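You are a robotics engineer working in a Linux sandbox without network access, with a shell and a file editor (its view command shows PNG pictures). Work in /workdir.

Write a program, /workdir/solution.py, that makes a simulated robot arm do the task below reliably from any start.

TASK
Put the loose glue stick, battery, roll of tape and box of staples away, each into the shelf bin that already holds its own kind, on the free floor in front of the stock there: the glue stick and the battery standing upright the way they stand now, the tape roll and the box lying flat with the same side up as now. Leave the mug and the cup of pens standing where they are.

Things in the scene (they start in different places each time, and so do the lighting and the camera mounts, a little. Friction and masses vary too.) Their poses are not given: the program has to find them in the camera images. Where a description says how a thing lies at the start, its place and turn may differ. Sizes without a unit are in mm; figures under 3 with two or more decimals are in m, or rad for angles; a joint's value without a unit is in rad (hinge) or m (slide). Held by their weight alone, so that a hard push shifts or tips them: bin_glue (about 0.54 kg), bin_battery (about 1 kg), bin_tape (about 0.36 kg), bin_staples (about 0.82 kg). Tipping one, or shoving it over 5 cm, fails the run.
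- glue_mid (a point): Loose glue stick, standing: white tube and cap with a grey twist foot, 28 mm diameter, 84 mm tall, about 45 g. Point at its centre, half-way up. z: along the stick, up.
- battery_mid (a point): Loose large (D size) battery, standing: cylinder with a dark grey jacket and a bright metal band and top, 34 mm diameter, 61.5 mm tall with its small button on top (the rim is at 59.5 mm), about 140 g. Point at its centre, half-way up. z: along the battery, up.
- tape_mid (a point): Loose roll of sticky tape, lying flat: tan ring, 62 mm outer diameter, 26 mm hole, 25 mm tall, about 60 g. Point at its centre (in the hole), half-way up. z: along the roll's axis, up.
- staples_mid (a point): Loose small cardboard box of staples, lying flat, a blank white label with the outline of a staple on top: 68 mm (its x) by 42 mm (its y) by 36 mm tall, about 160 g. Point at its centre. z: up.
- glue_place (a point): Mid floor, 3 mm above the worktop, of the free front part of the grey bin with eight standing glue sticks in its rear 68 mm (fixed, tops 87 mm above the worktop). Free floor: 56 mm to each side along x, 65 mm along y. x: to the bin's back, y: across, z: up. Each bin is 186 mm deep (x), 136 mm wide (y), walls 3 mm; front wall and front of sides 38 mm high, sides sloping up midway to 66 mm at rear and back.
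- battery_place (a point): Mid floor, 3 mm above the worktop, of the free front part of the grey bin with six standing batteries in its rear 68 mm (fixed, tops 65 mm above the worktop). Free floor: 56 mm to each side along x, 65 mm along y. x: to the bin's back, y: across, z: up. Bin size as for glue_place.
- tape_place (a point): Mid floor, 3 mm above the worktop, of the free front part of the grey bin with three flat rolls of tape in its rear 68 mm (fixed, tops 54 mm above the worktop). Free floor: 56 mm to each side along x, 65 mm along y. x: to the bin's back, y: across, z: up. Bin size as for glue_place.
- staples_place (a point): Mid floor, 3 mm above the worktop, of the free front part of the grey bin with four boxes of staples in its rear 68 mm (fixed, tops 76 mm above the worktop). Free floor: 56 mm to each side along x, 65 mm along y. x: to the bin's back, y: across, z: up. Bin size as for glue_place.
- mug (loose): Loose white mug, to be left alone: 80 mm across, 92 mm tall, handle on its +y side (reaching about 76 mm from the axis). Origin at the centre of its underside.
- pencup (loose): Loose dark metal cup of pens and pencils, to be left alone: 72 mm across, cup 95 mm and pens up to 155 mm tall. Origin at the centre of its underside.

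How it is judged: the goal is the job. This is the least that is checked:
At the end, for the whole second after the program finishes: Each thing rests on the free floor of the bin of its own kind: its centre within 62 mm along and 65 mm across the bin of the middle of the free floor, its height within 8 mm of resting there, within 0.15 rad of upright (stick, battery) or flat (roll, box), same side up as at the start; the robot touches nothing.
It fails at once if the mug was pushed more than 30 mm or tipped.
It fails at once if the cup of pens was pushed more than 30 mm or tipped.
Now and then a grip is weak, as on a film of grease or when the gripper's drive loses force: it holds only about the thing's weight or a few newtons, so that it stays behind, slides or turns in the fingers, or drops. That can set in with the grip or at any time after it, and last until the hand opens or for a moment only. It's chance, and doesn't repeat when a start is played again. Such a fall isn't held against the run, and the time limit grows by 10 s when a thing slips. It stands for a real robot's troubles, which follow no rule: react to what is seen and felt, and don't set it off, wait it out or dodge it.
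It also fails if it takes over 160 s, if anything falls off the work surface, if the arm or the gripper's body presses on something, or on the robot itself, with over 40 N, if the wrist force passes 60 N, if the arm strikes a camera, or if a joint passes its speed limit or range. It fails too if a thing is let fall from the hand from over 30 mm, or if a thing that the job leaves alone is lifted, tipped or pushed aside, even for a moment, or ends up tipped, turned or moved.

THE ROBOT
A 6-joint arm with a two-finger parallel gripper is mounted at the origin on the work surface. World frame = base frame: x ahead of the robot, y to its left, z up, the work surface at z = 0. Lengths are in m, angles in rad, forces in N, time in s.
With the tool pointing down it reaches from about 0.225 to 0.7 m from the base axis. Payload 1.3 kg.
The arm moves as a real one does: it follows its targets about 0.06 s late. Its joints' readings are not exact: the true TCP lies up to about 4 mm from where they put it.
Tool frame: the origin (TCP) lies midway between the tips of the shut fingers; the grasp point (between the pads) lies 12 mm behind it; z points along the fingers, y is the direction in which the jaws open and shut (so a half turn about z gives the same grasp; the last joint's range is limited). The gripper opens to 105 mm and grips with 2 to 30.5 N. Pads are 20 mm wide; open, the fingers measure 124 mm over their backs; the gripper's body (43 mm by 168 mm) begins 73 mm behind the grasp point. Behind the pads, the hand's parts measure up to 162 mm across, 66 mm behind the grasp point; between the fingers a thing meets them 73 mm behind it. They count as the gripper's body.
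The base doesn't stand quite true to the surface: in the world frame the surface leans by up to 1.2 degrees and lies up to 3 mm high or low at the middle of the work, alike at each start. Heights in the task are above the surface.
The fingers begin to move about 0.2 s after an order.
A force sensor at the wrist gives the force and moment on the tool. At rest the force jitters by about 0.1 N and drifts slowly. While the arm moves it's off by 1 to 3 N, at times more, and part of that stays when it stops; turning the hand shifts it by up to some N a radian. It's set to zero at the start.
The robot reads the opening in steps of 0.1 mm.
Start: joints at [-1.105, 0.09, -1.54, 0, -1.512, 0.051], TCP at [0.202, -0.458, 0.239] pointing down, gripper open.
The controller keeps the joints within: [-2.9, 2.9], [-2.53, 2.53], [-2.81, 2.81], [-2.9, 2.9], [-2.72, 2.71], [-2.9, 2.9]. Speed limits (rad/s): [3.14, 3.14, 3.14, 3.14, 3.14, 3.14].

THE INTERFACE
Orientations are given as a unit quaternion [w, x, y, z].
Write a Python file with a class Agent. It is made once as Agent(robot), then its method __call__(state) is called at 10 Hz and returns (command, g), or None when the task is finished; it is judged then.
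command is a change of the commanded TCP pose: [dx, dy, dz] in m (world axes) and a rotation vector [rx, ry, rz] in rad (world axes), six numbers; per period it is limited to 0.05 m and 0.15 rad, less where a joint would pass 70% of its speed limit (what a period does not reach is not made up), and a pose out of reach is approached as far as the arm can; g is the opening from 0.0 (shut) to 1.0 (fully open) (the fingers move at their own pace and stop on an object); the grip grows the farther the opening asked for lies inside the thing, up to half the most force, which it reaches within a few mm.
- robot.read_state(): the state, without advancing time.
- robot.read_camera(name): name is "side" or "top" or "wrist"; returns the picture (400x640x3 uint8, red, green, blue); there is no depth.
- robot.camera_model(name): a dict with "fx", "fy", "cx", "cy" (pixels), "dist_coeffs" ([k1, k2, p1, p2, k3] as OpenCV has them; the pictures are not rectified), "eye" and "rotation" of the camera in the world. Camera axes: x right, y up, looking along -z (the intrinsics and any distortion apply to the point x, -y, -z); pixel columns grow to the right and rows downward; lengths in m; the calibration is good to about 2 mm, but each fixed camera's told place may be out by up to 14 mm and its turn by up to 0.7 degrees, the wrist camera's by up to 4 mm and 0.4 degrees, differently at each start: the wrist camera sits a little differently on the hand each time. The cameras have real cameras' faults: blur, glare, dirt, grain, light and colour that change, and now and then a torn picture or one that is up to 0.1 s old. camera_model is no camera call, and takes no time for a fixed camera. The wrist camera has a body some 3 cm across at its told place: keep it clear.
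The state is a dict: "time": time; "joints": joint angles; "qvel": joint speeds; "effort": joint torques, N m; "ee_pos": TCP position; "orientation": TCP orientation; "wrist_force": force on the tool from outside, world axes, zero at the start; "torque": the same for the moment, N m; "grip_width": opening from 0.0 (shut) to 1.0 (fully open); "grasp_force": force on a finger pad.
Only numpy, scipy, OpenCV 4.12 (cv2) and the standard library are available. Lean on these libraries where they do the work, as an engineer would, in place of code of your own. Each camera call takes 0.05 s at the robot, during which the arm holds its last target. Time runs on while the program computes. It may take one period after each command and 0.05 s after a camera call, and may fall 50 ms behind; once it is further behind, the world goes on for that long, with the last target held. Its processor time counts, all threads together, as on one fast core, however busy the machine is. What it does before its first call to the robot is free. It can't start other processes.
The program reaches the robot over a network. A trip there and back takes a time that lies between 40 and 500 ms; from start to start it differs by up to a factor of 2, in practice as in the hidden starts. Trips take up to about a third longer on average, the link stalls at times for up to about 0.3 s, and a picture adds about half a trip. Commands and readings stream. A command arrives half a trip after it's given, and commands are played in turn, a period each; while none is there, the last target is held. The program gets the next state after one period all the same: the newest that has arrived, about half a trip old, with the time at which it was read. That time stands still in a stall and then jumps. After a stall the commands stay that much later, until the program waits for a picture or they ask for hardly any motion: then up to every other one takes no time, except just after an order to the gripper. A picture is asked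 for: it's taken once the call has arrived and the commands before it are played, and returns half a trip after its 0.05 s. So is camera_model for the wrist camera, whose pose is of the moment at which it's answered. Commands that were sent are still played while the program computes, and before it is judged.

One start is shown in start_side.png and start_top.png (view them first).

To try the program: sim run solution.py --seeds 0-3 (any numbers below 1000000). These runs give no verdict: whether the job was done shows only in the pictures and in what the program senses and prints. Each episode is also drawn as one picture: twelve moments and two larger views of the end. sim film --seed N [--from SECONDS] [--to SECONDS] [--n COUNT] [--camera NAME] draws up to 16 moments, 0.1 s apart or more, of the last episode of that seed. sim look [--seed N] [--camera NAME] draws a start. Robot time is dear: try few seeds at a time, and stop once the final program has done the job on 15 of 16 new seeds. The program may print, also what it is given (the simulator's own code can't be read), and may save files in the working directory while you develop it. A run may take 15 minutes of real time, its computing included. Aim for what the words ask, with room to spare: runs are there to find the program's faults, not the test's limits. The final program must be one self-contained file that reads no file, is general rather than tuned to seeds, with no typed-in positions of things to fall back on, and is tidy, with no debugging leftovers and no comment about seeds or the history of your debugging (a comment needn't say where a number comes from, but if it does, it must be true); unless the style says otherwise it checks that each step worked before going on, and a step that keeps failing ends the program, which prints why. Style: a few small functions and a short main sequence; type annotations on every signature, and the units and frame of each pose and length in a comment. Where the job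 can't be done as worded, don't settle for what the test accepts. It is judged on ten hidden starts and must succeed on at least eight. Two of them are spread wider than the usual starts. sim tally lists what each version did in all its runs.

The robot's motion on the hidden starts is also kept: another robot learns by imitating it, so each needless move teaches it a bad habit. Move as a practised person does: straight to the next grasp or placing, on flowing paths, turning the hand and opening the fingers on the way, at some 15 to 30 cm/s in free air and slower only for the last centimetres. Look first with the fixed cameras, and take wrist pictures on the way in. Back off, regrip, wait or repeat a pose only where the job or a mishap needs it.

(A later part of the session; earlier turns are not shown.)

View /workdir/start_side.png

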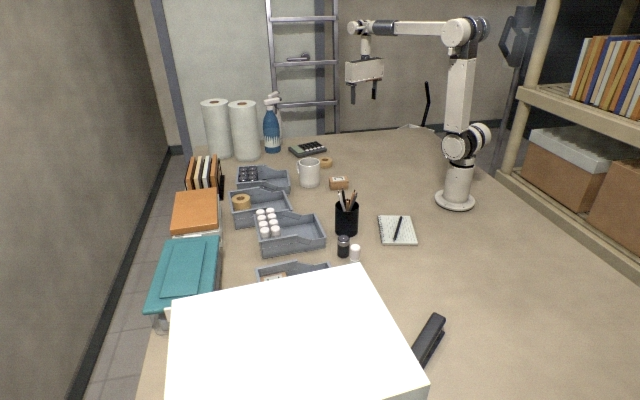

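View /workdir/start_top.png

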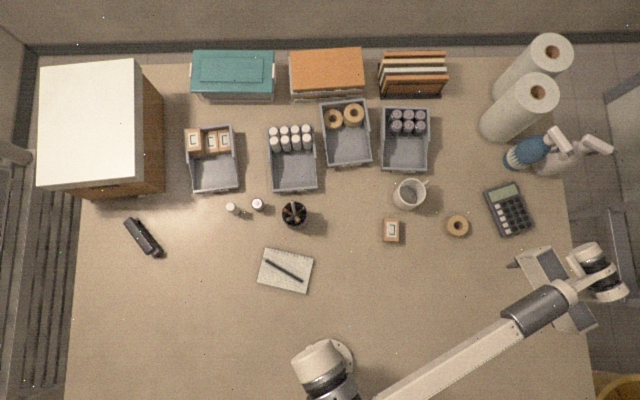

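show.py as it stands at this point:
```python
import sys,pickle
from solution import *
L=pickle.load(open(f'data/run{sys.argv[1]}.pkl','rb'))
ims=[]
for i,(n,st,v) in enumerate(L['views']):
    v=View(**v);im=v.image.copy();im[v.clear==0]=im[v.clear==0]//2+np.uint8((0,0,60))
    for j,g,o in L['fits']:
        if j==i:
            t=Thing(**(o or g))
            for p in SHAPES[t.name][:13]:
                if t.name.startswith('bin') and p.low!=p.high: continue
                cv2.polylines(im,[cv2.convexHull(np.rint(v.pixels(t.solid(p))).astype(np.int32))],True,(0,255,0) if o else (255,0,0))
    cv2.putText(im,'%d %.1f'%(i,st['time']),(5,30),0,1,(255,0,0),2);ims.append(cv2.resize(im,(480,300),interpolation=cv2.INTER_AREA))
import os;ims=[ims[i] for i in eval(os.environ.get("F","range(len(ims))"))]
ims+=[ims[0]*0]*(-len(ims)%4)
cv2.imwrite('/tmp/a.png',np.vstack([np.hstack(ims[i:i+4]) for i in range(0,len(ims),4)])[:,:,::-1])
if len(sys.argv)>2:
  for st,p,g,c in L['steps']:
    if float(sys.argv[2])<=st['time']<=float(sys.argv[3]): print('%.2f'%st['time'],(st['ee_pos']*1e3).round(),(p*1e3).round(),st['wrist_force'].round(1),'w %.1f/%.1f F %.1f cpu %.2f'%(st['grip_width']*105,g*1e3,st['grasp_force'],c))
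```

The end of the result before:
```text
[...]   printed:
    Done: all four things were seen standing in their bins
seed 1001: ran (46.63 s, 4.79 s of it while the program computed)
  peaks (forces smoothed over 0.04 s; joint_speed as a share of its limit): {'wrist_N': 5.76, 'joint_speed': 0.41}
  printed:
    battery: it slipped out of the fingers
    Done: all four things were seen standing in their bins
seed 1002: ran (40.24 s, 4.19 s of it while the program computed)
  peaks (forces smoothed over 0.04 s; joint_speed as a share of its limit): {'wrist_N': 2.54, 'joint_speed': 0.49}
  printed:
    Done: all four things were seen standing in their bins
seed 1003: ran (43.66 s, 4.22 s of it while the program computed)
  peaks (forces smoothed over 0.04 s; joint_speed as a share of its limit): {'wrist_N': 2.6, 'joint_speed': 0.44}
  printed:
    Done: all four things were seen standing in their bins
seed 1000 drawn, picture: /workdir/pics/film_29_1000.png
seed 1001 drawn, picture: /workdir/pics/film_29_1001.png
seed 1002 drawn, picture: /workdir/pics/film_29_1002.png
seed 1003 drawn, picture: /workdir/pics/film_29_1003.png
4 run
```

```bash
cd /workdir; sim run solution.py --seeds 1004-1007 | grep -v drawn; cat > ends.py <<'E'
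import cv2,glob,sys,numpy as np
im=[]
for s in range(int(sys.argv[1]),int(sys.argv[1])+8):
    a=cv2.imread(sorted(glob.glob(f'pics/film_*_{s}.png'))[-1])[675:]
    a=np.hstack([cv2.resize(a[:,:600],(400,300),interpolation=cv2.INTER_AREA),cv2.resize(a[90:290,690:1110],(630,300),interpolation=cv2.INTER_CUBIC)]);cv2.putText(a,str(s),(5,25),0,.8,(0,0,255),2);im.append(a)
cv2.imwrite('/tmp/a.png',np.vstack([np.hstack(im[i:i+2]) for i in range(0,8,2)]))
E
python3 ends.py 1000; sim tally | tail -3
```

View /tmp/a.png

```text
seed 1004: ran (44.12 s, 4.8 s of it while the program computed)
  peaks (forces smoothed over 0.04 s; joint_speed as a share of its limit): {'wrist_N': 2.41, 'joint_speed': 0.41}
  printed:
    battery: it slipped out of the fingers
    Done: all four things were seen standing in their bins
seed 1005: ran (41.16 s, 4.78 s of it while the program computed)
  peaks (forces smoothed over 0.04 s; joint_speed as a share of its limit): {'wrist_N': 3.01, 'joint_speed': 0.45}
  printed:
    Done: all four things were seen standing in their bins
seed 1006: ran (38.68 s, 4.45 s of it while the program computed)
  peaks (forces smoothed over 0.04 s; joint_speed as a share of its limit): {'wrist_N': 2.9, 'joint_speed': 0.32}
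  printed:
    Done: all four things were seen standing in their bins
seed 1007: ran (44.21 s, 4.74 s of it while the program computed)
  peaks (forces smoothed over 0.04 s; joint_speed as a share of its limit): {'wrist_N': 6.94, 'joint_speed': 0.37}
  printed:
    tape: it slipped out of the fingers
    Done: all four things were seen standing in their bins
4 run
version 11, devrun.py: 1 runs, on seeds 48; peak wrist force 2 N, highest fall 88 mm, largest shift of a thing to be left alone 0 mm
version 12, devrun.py: 2 runs, on seeds 5,239; peak wrist force 4 N, highest fall 0 mm, largest shift of a thing to be left alone 0 mm
version 13, solution.py as it stands: 8 runs, on seeds 1000-1007; peak wrist force 7 N, highest fall 0 mm, largest shift of a thing to be left alone 0 mm
```

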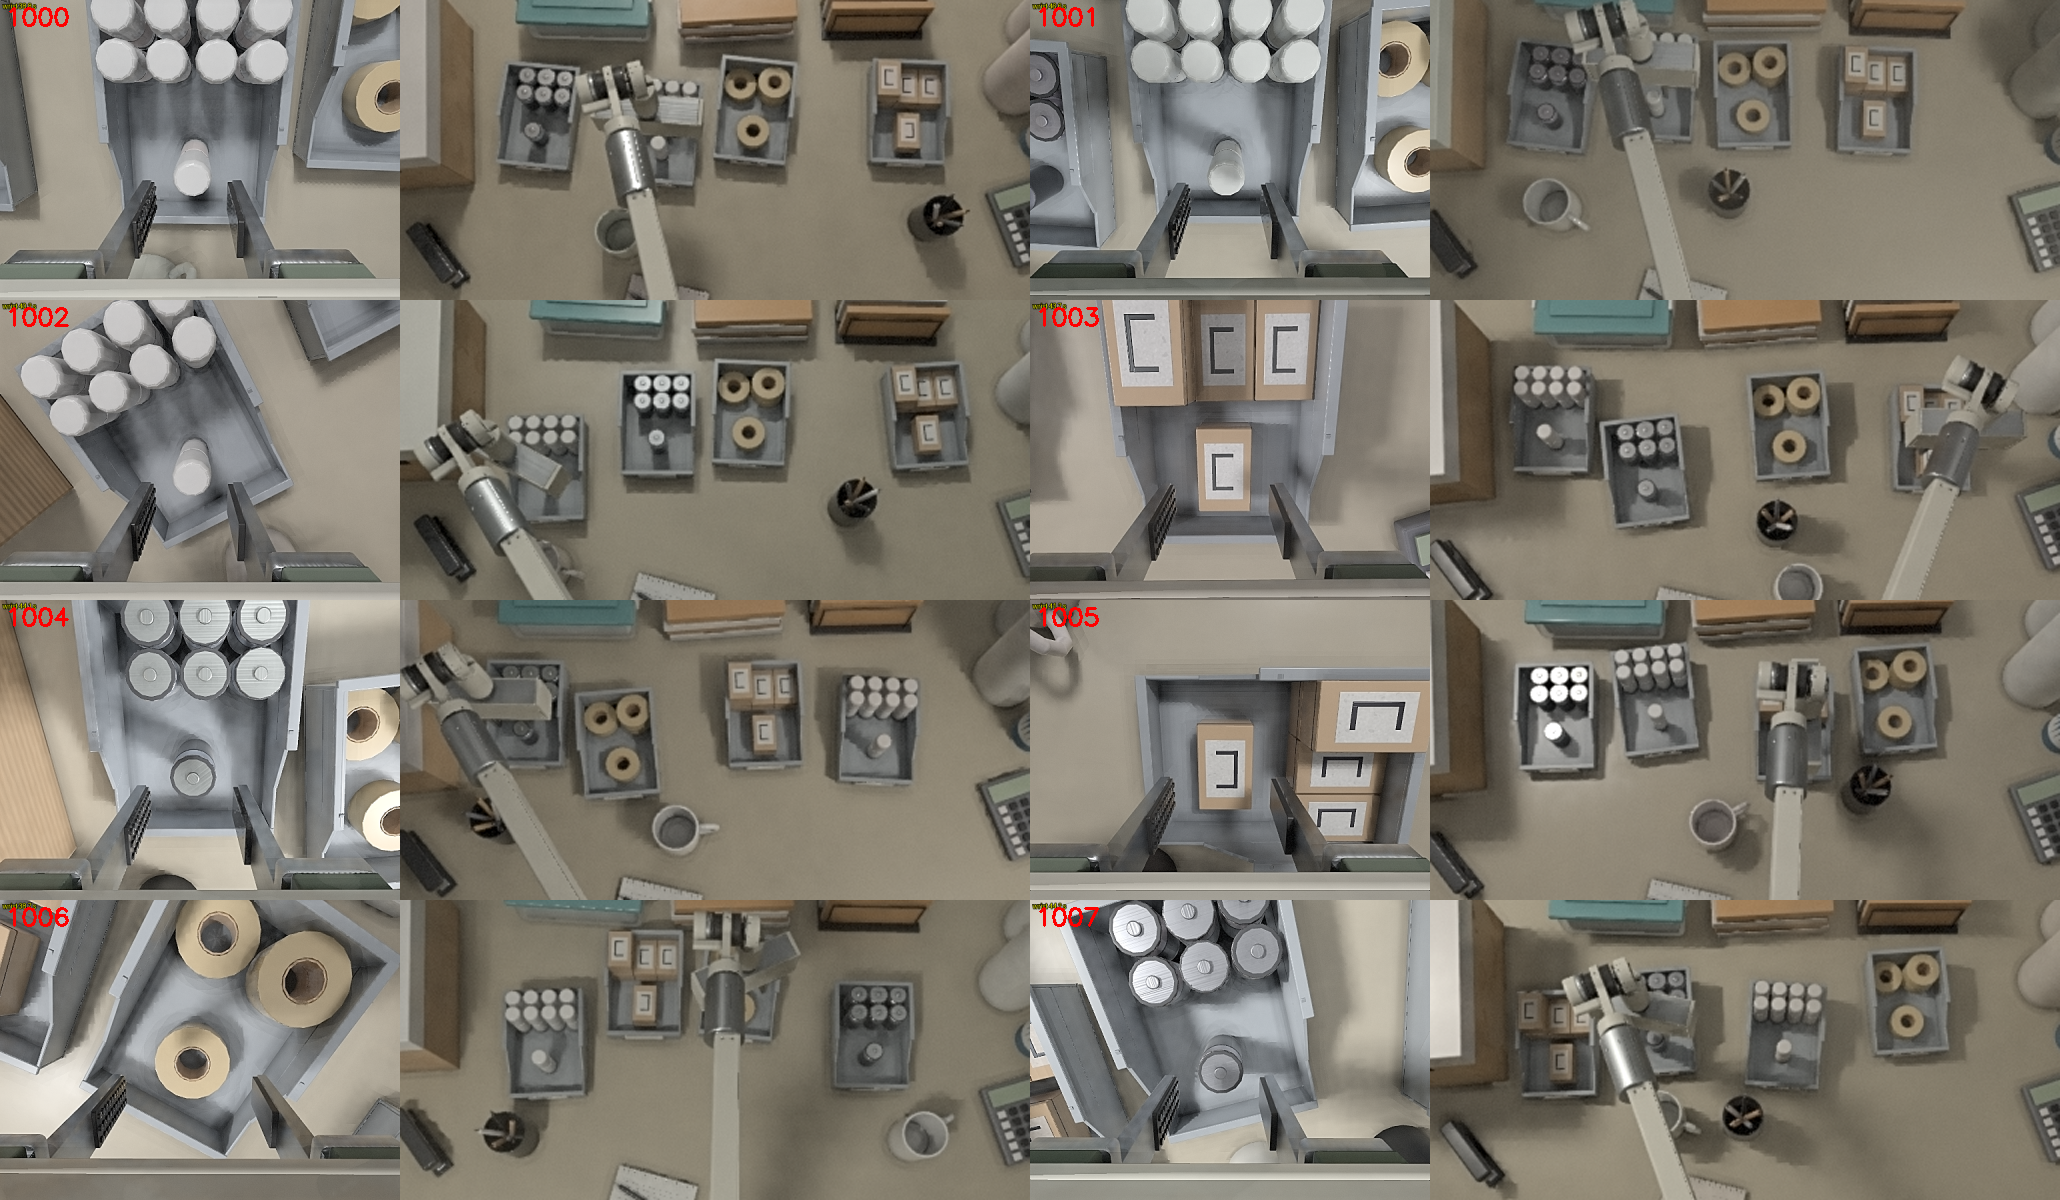

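```bash
cd /workdir; sim run solution.py --seeds 1008-1011 | grep -v drawn; sim run solution.py --seeds 1012-1015 | grep -v drawn; python3 ends.py 1008; sim tally
```

View /tmp/a.png

```text
seed 1008: ran (43.64 s, 4.4 s of it while the program computed)
  peaks (forces smoothed over 0.04 s; joint_speed as a share of its limit): {'wrist_N': 6.32, 'joint_speed': 0.46}
  printed:
    Done: all four things were seen standing in their bins
seed 1009: ran (44.25 s, 4.72 s of it while the program computed)
  peaks (forces smoothed over 0.04 s; joint_speed as a share of its limit): {'wrist_N': 2.75, 'joint_speed': 0.46}
  printed:
    battery: it slipped out of the fingers
    Done: all four things were seen standing in their bins
seed 1010: ran (41.43 s, 4.24 s of it while the program computed)
  peaks (forces smoothed over 0.04 s; joint_speed as a share of its limit): {'wrist_N': 2.62, 'joint_speed': 0.37}
  printed:
    Done: all four things were seen standing in their bins
seed 1011: ran (38.89 s, 4.32 s of it while the program computed)
  peaks (forces smoothed over 0.04 s; joint_speed as a share of its limit): {'wrist_N': 2.26, 'joint_speed': 0.4}
  printed:
    Done: all four things were seen standing in their bins
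4 run
seed 1012: ran (50.73 s, 6.2 s of it while the program computed)
  peaks (forces smoothed over 0.04 s; joint_speed as a share of its limit): {'wrist_N': 2.99, 'joint_speed': 0.44}
  printed:
    glue: the wrist camera does not see glue where it should be
    Done: all four things were seen standing in their bins
seed 1013: ran (39.58 s, 4.57 s of it while the program computed)
  peaks (forces smoothed over 0.04 s; joint_speed as a share of its limit): {'wrist_N': 3.1, 'joint_speed': 0.43}
  printed:
    Done: all four things were seen standing in their bins
seed 1014: ran (42.43 s, 4.52 s of it while the program computed)
  peaks (forces smoothed over 0.04 s; joint_speed as a share of its limit): {'wrist_N': 2.77, 'joint_speed': 0.32}
  printed:
    Done: all four things were seen standing in their bins
seed 1015: ran (47.54 s, 4.91 s of it while the program computed)
  peaks (forces smoothed over 0.04 s; joint_speed as a share of its limit): {'wrist_N': 26.44, 'joint_speed': 0.38}
  printed:
    glue: the wrist camera does not see glue where it should be
    Stopped: there is no room to grasp glue
4 run
versions 1-1: 2 runs
version 2, probe2.py: 1 runs, on seeds 0; peak wrist force 22 N, highest fall 0 mm, largest shift of a thing to be left alone 0 mm
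version 3, devrun.py: 2 runs, on seeds 0-1; peak wrist force 3 N, highest fall 0 mm, largest shift of a thing to be left alone 0 mm
version 4, devrun.py: 6 runs, on seeds 5,11,22,38,48,112; peak wrist force 3 N, highest fall 0 mm, largest shift of a thing to be left alone 0 mm
version 5, devrun.py: 2 runs, on seeds 1-2; peak wrist force 1 N, highest fall 0 mm, largest shift of a thing to be left alone 0 mm
version 6, devrun.py: 1 runs, on seeds 1; peak wrist force 2 N, highest fall 31 mm, largest shift of a thing to be left alone 0 mm
version 7, devrun.py: 1 runs, on seeds 1; peak wrist force 52 N, highest fall 42 mm, largest shift of a thing to be left alone 0 mm
version 8, devrun.py: 2 runs, on seeds 2,7; peak wrist force 5 N, highest fall 24 mm, largest shift of a thing to be left alone 0 mm
version 9, devrun.py: 2 runs, on seeds 2,7; peak wrist force 31 N, highest fall 79 mm, largest shift of a thing to be left alone 0 mm
version 10, devrun.py: 3 runs, on seeds 207,212,239; peak wrist force 8 N, highest fall 0 mm, largest shift of a thing to be left alone 0 mm
version 11, devrun.py: 1 runs, on seeds 48; peak wrist force 2 N, highest fall 88 mm, largest shift of a thing to be left alone 0 mm
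version 12, devrun.py: 2 runs, on seeds 5,239; peak wrist force 4 N, highest fall 0 mm, largest shift of a thing to be left alone 0 mm
version 13, solution.py as it stands: 16 runs, on seeds 1000-1015; peak wrist force 26 N, highest fall 0 mm, largest shift of a thing to be left alone 0 mm
```

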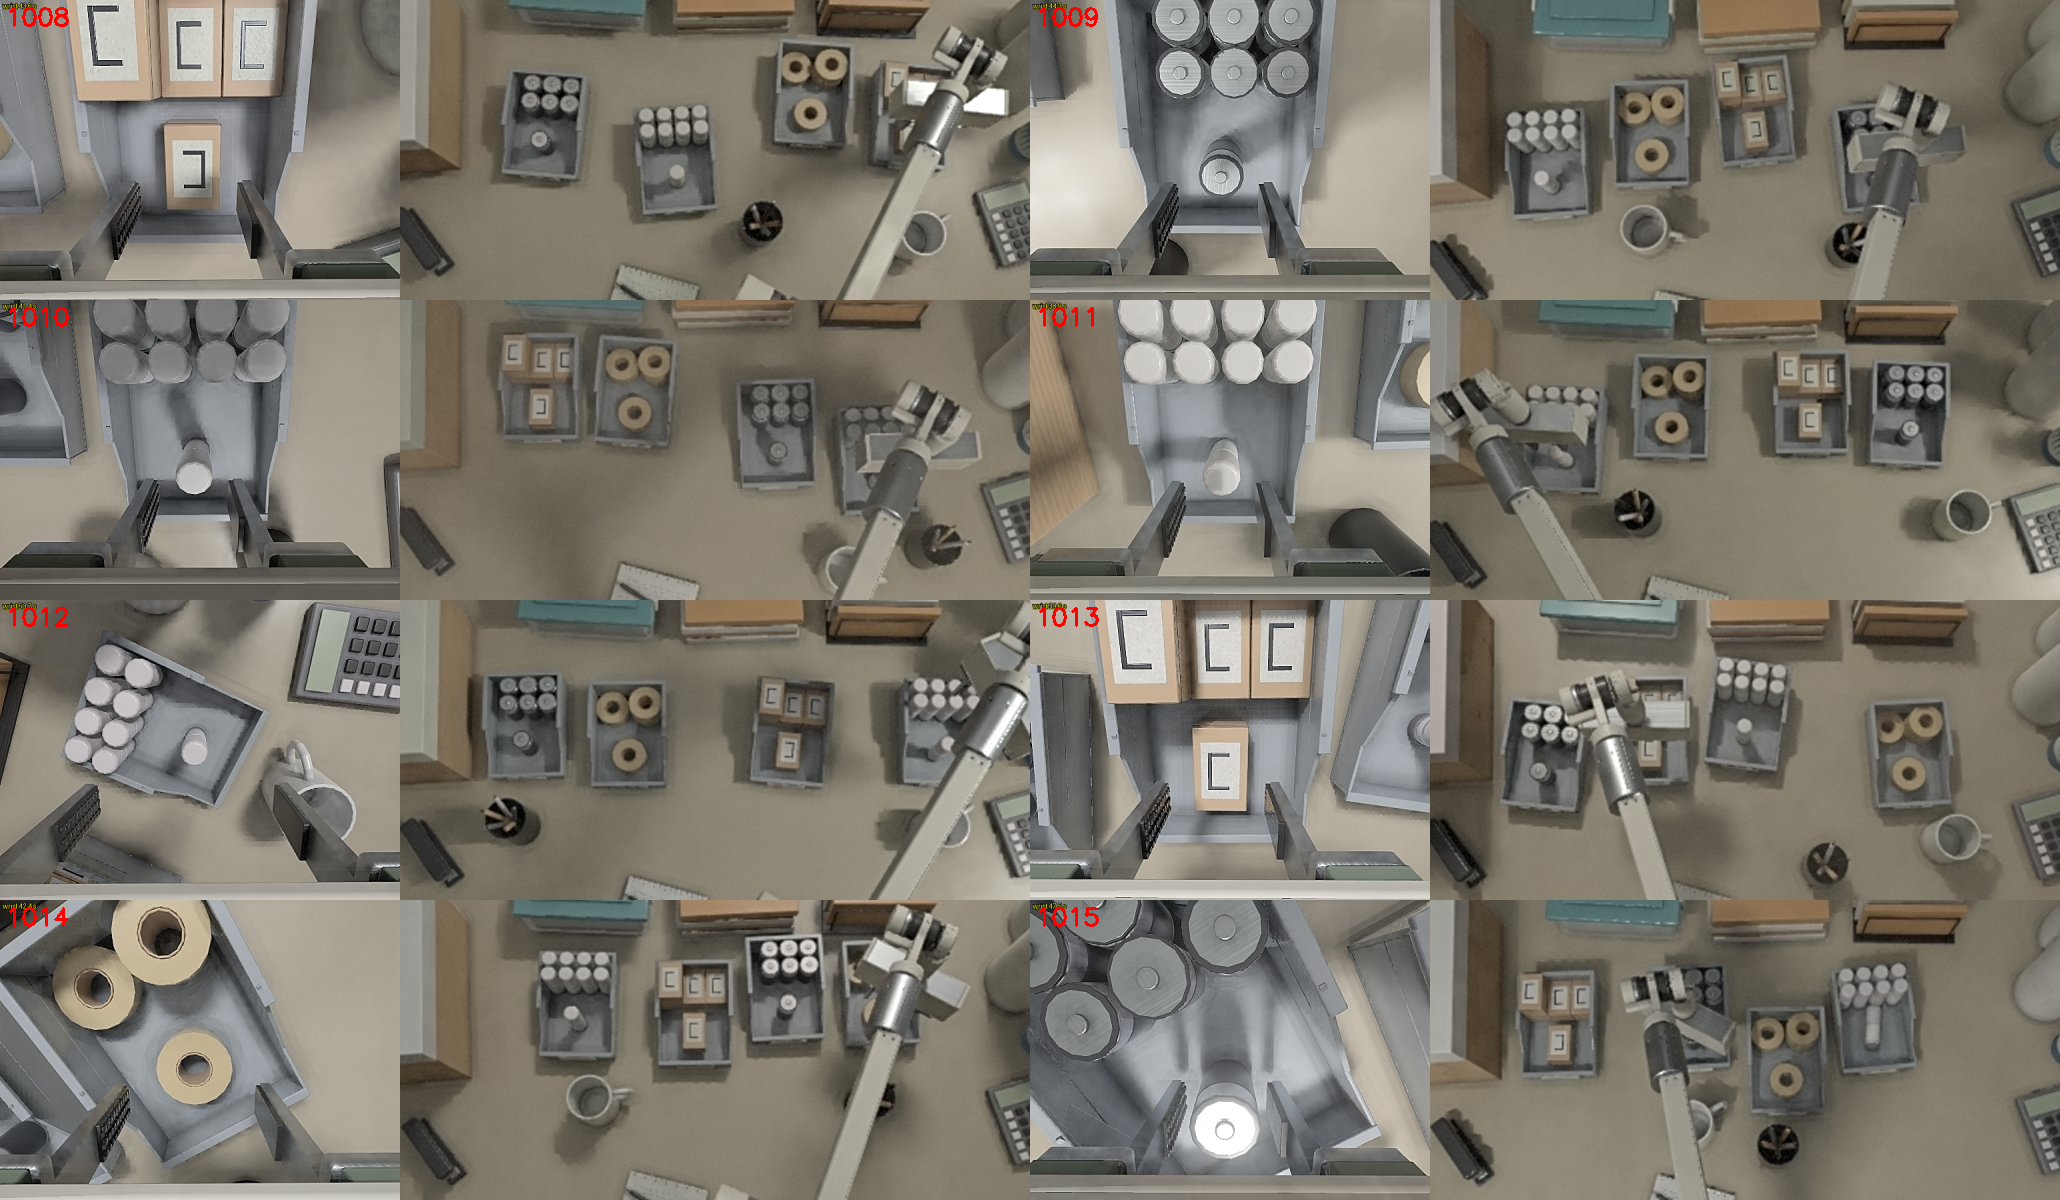

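```bash
cd /workdir; cp $(sim film --seed 1015 --from 7.5 --to 13.5 --n 16 --camera wrist | awk '/picture/{print $2}') /tmp/a.png; cp $(sim film --seed 1012 --from 40 --to 50.5 --n 16 --camera wrist | awk '/picture/{print $2}') /tmp/b.png; wc -l solution.py; grep -n -i "seed\|debug\|open(" solution.py
```

View /tmp/a.png

View /tmp/b.png

```text
932 solution.py
```

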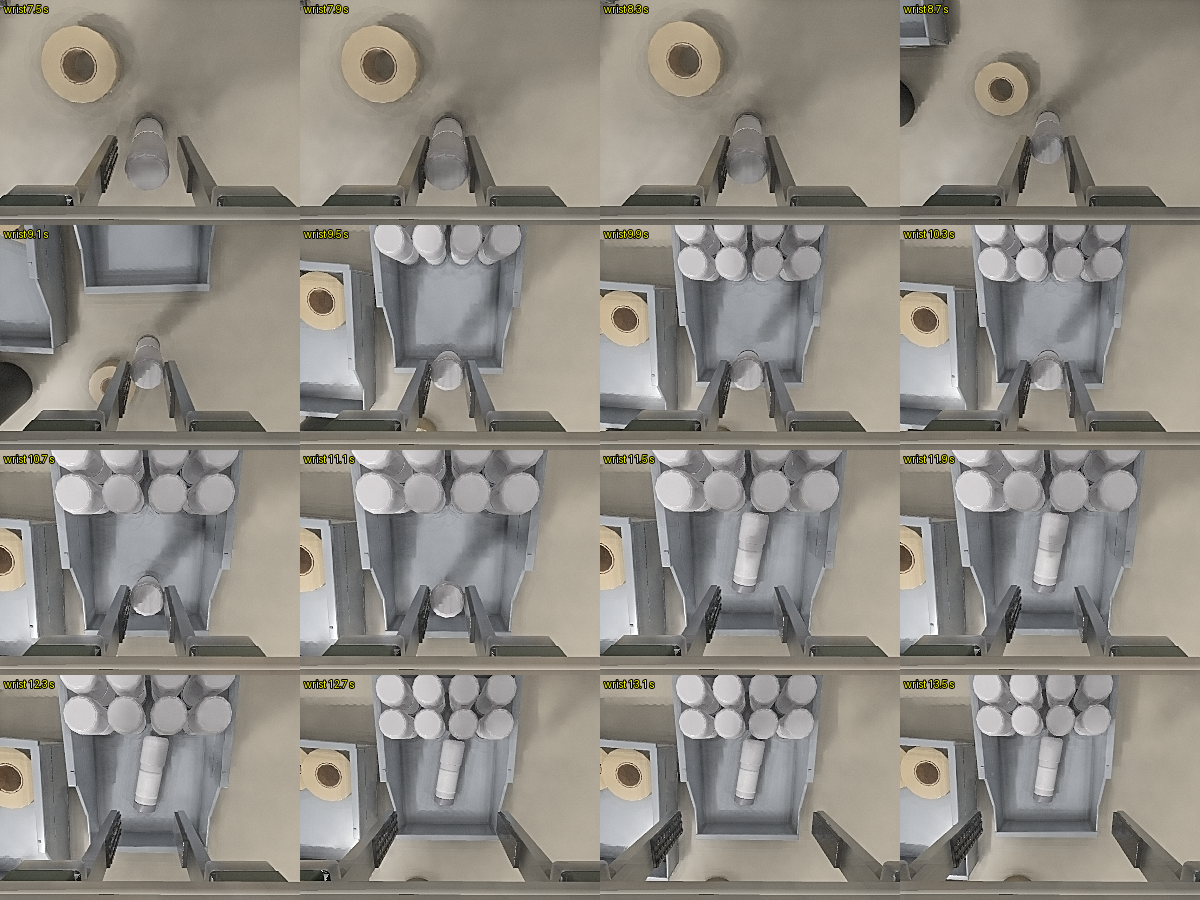

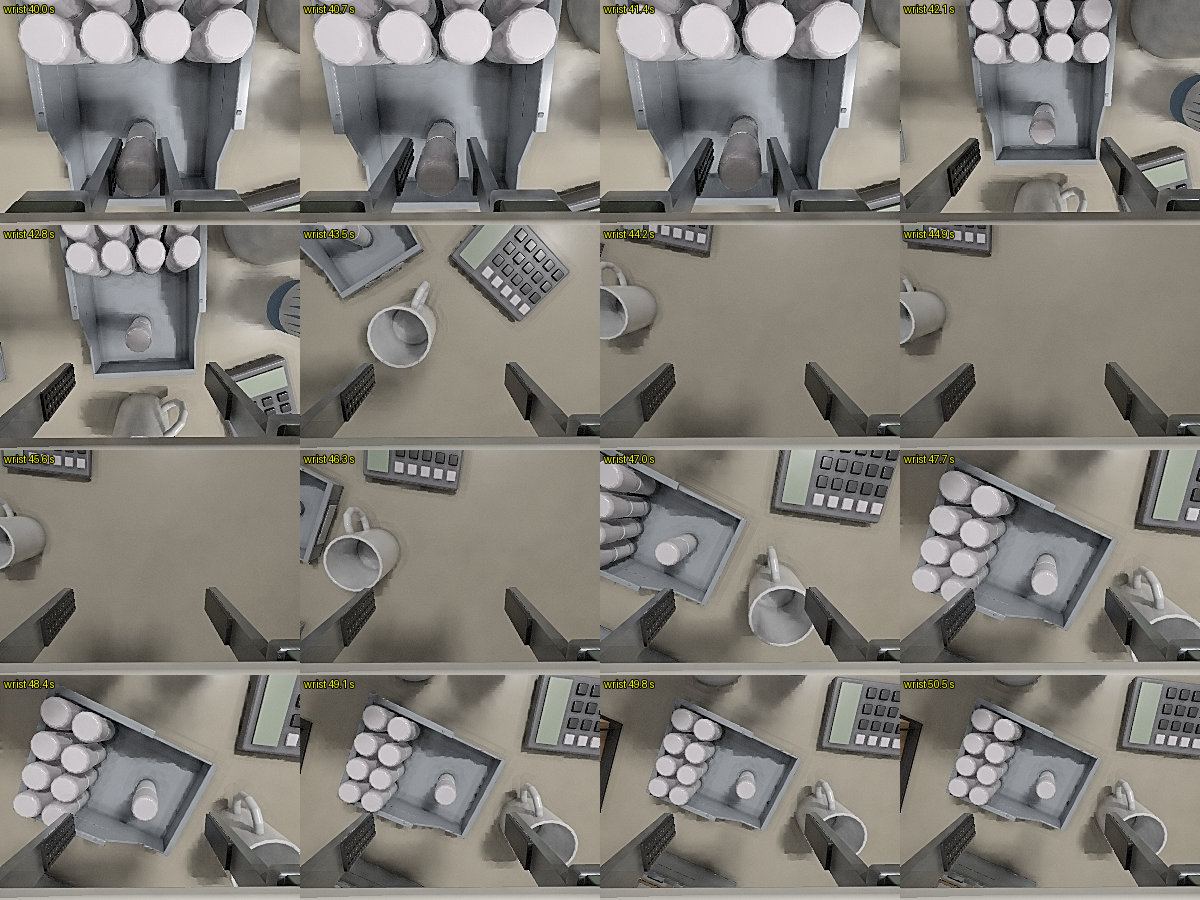

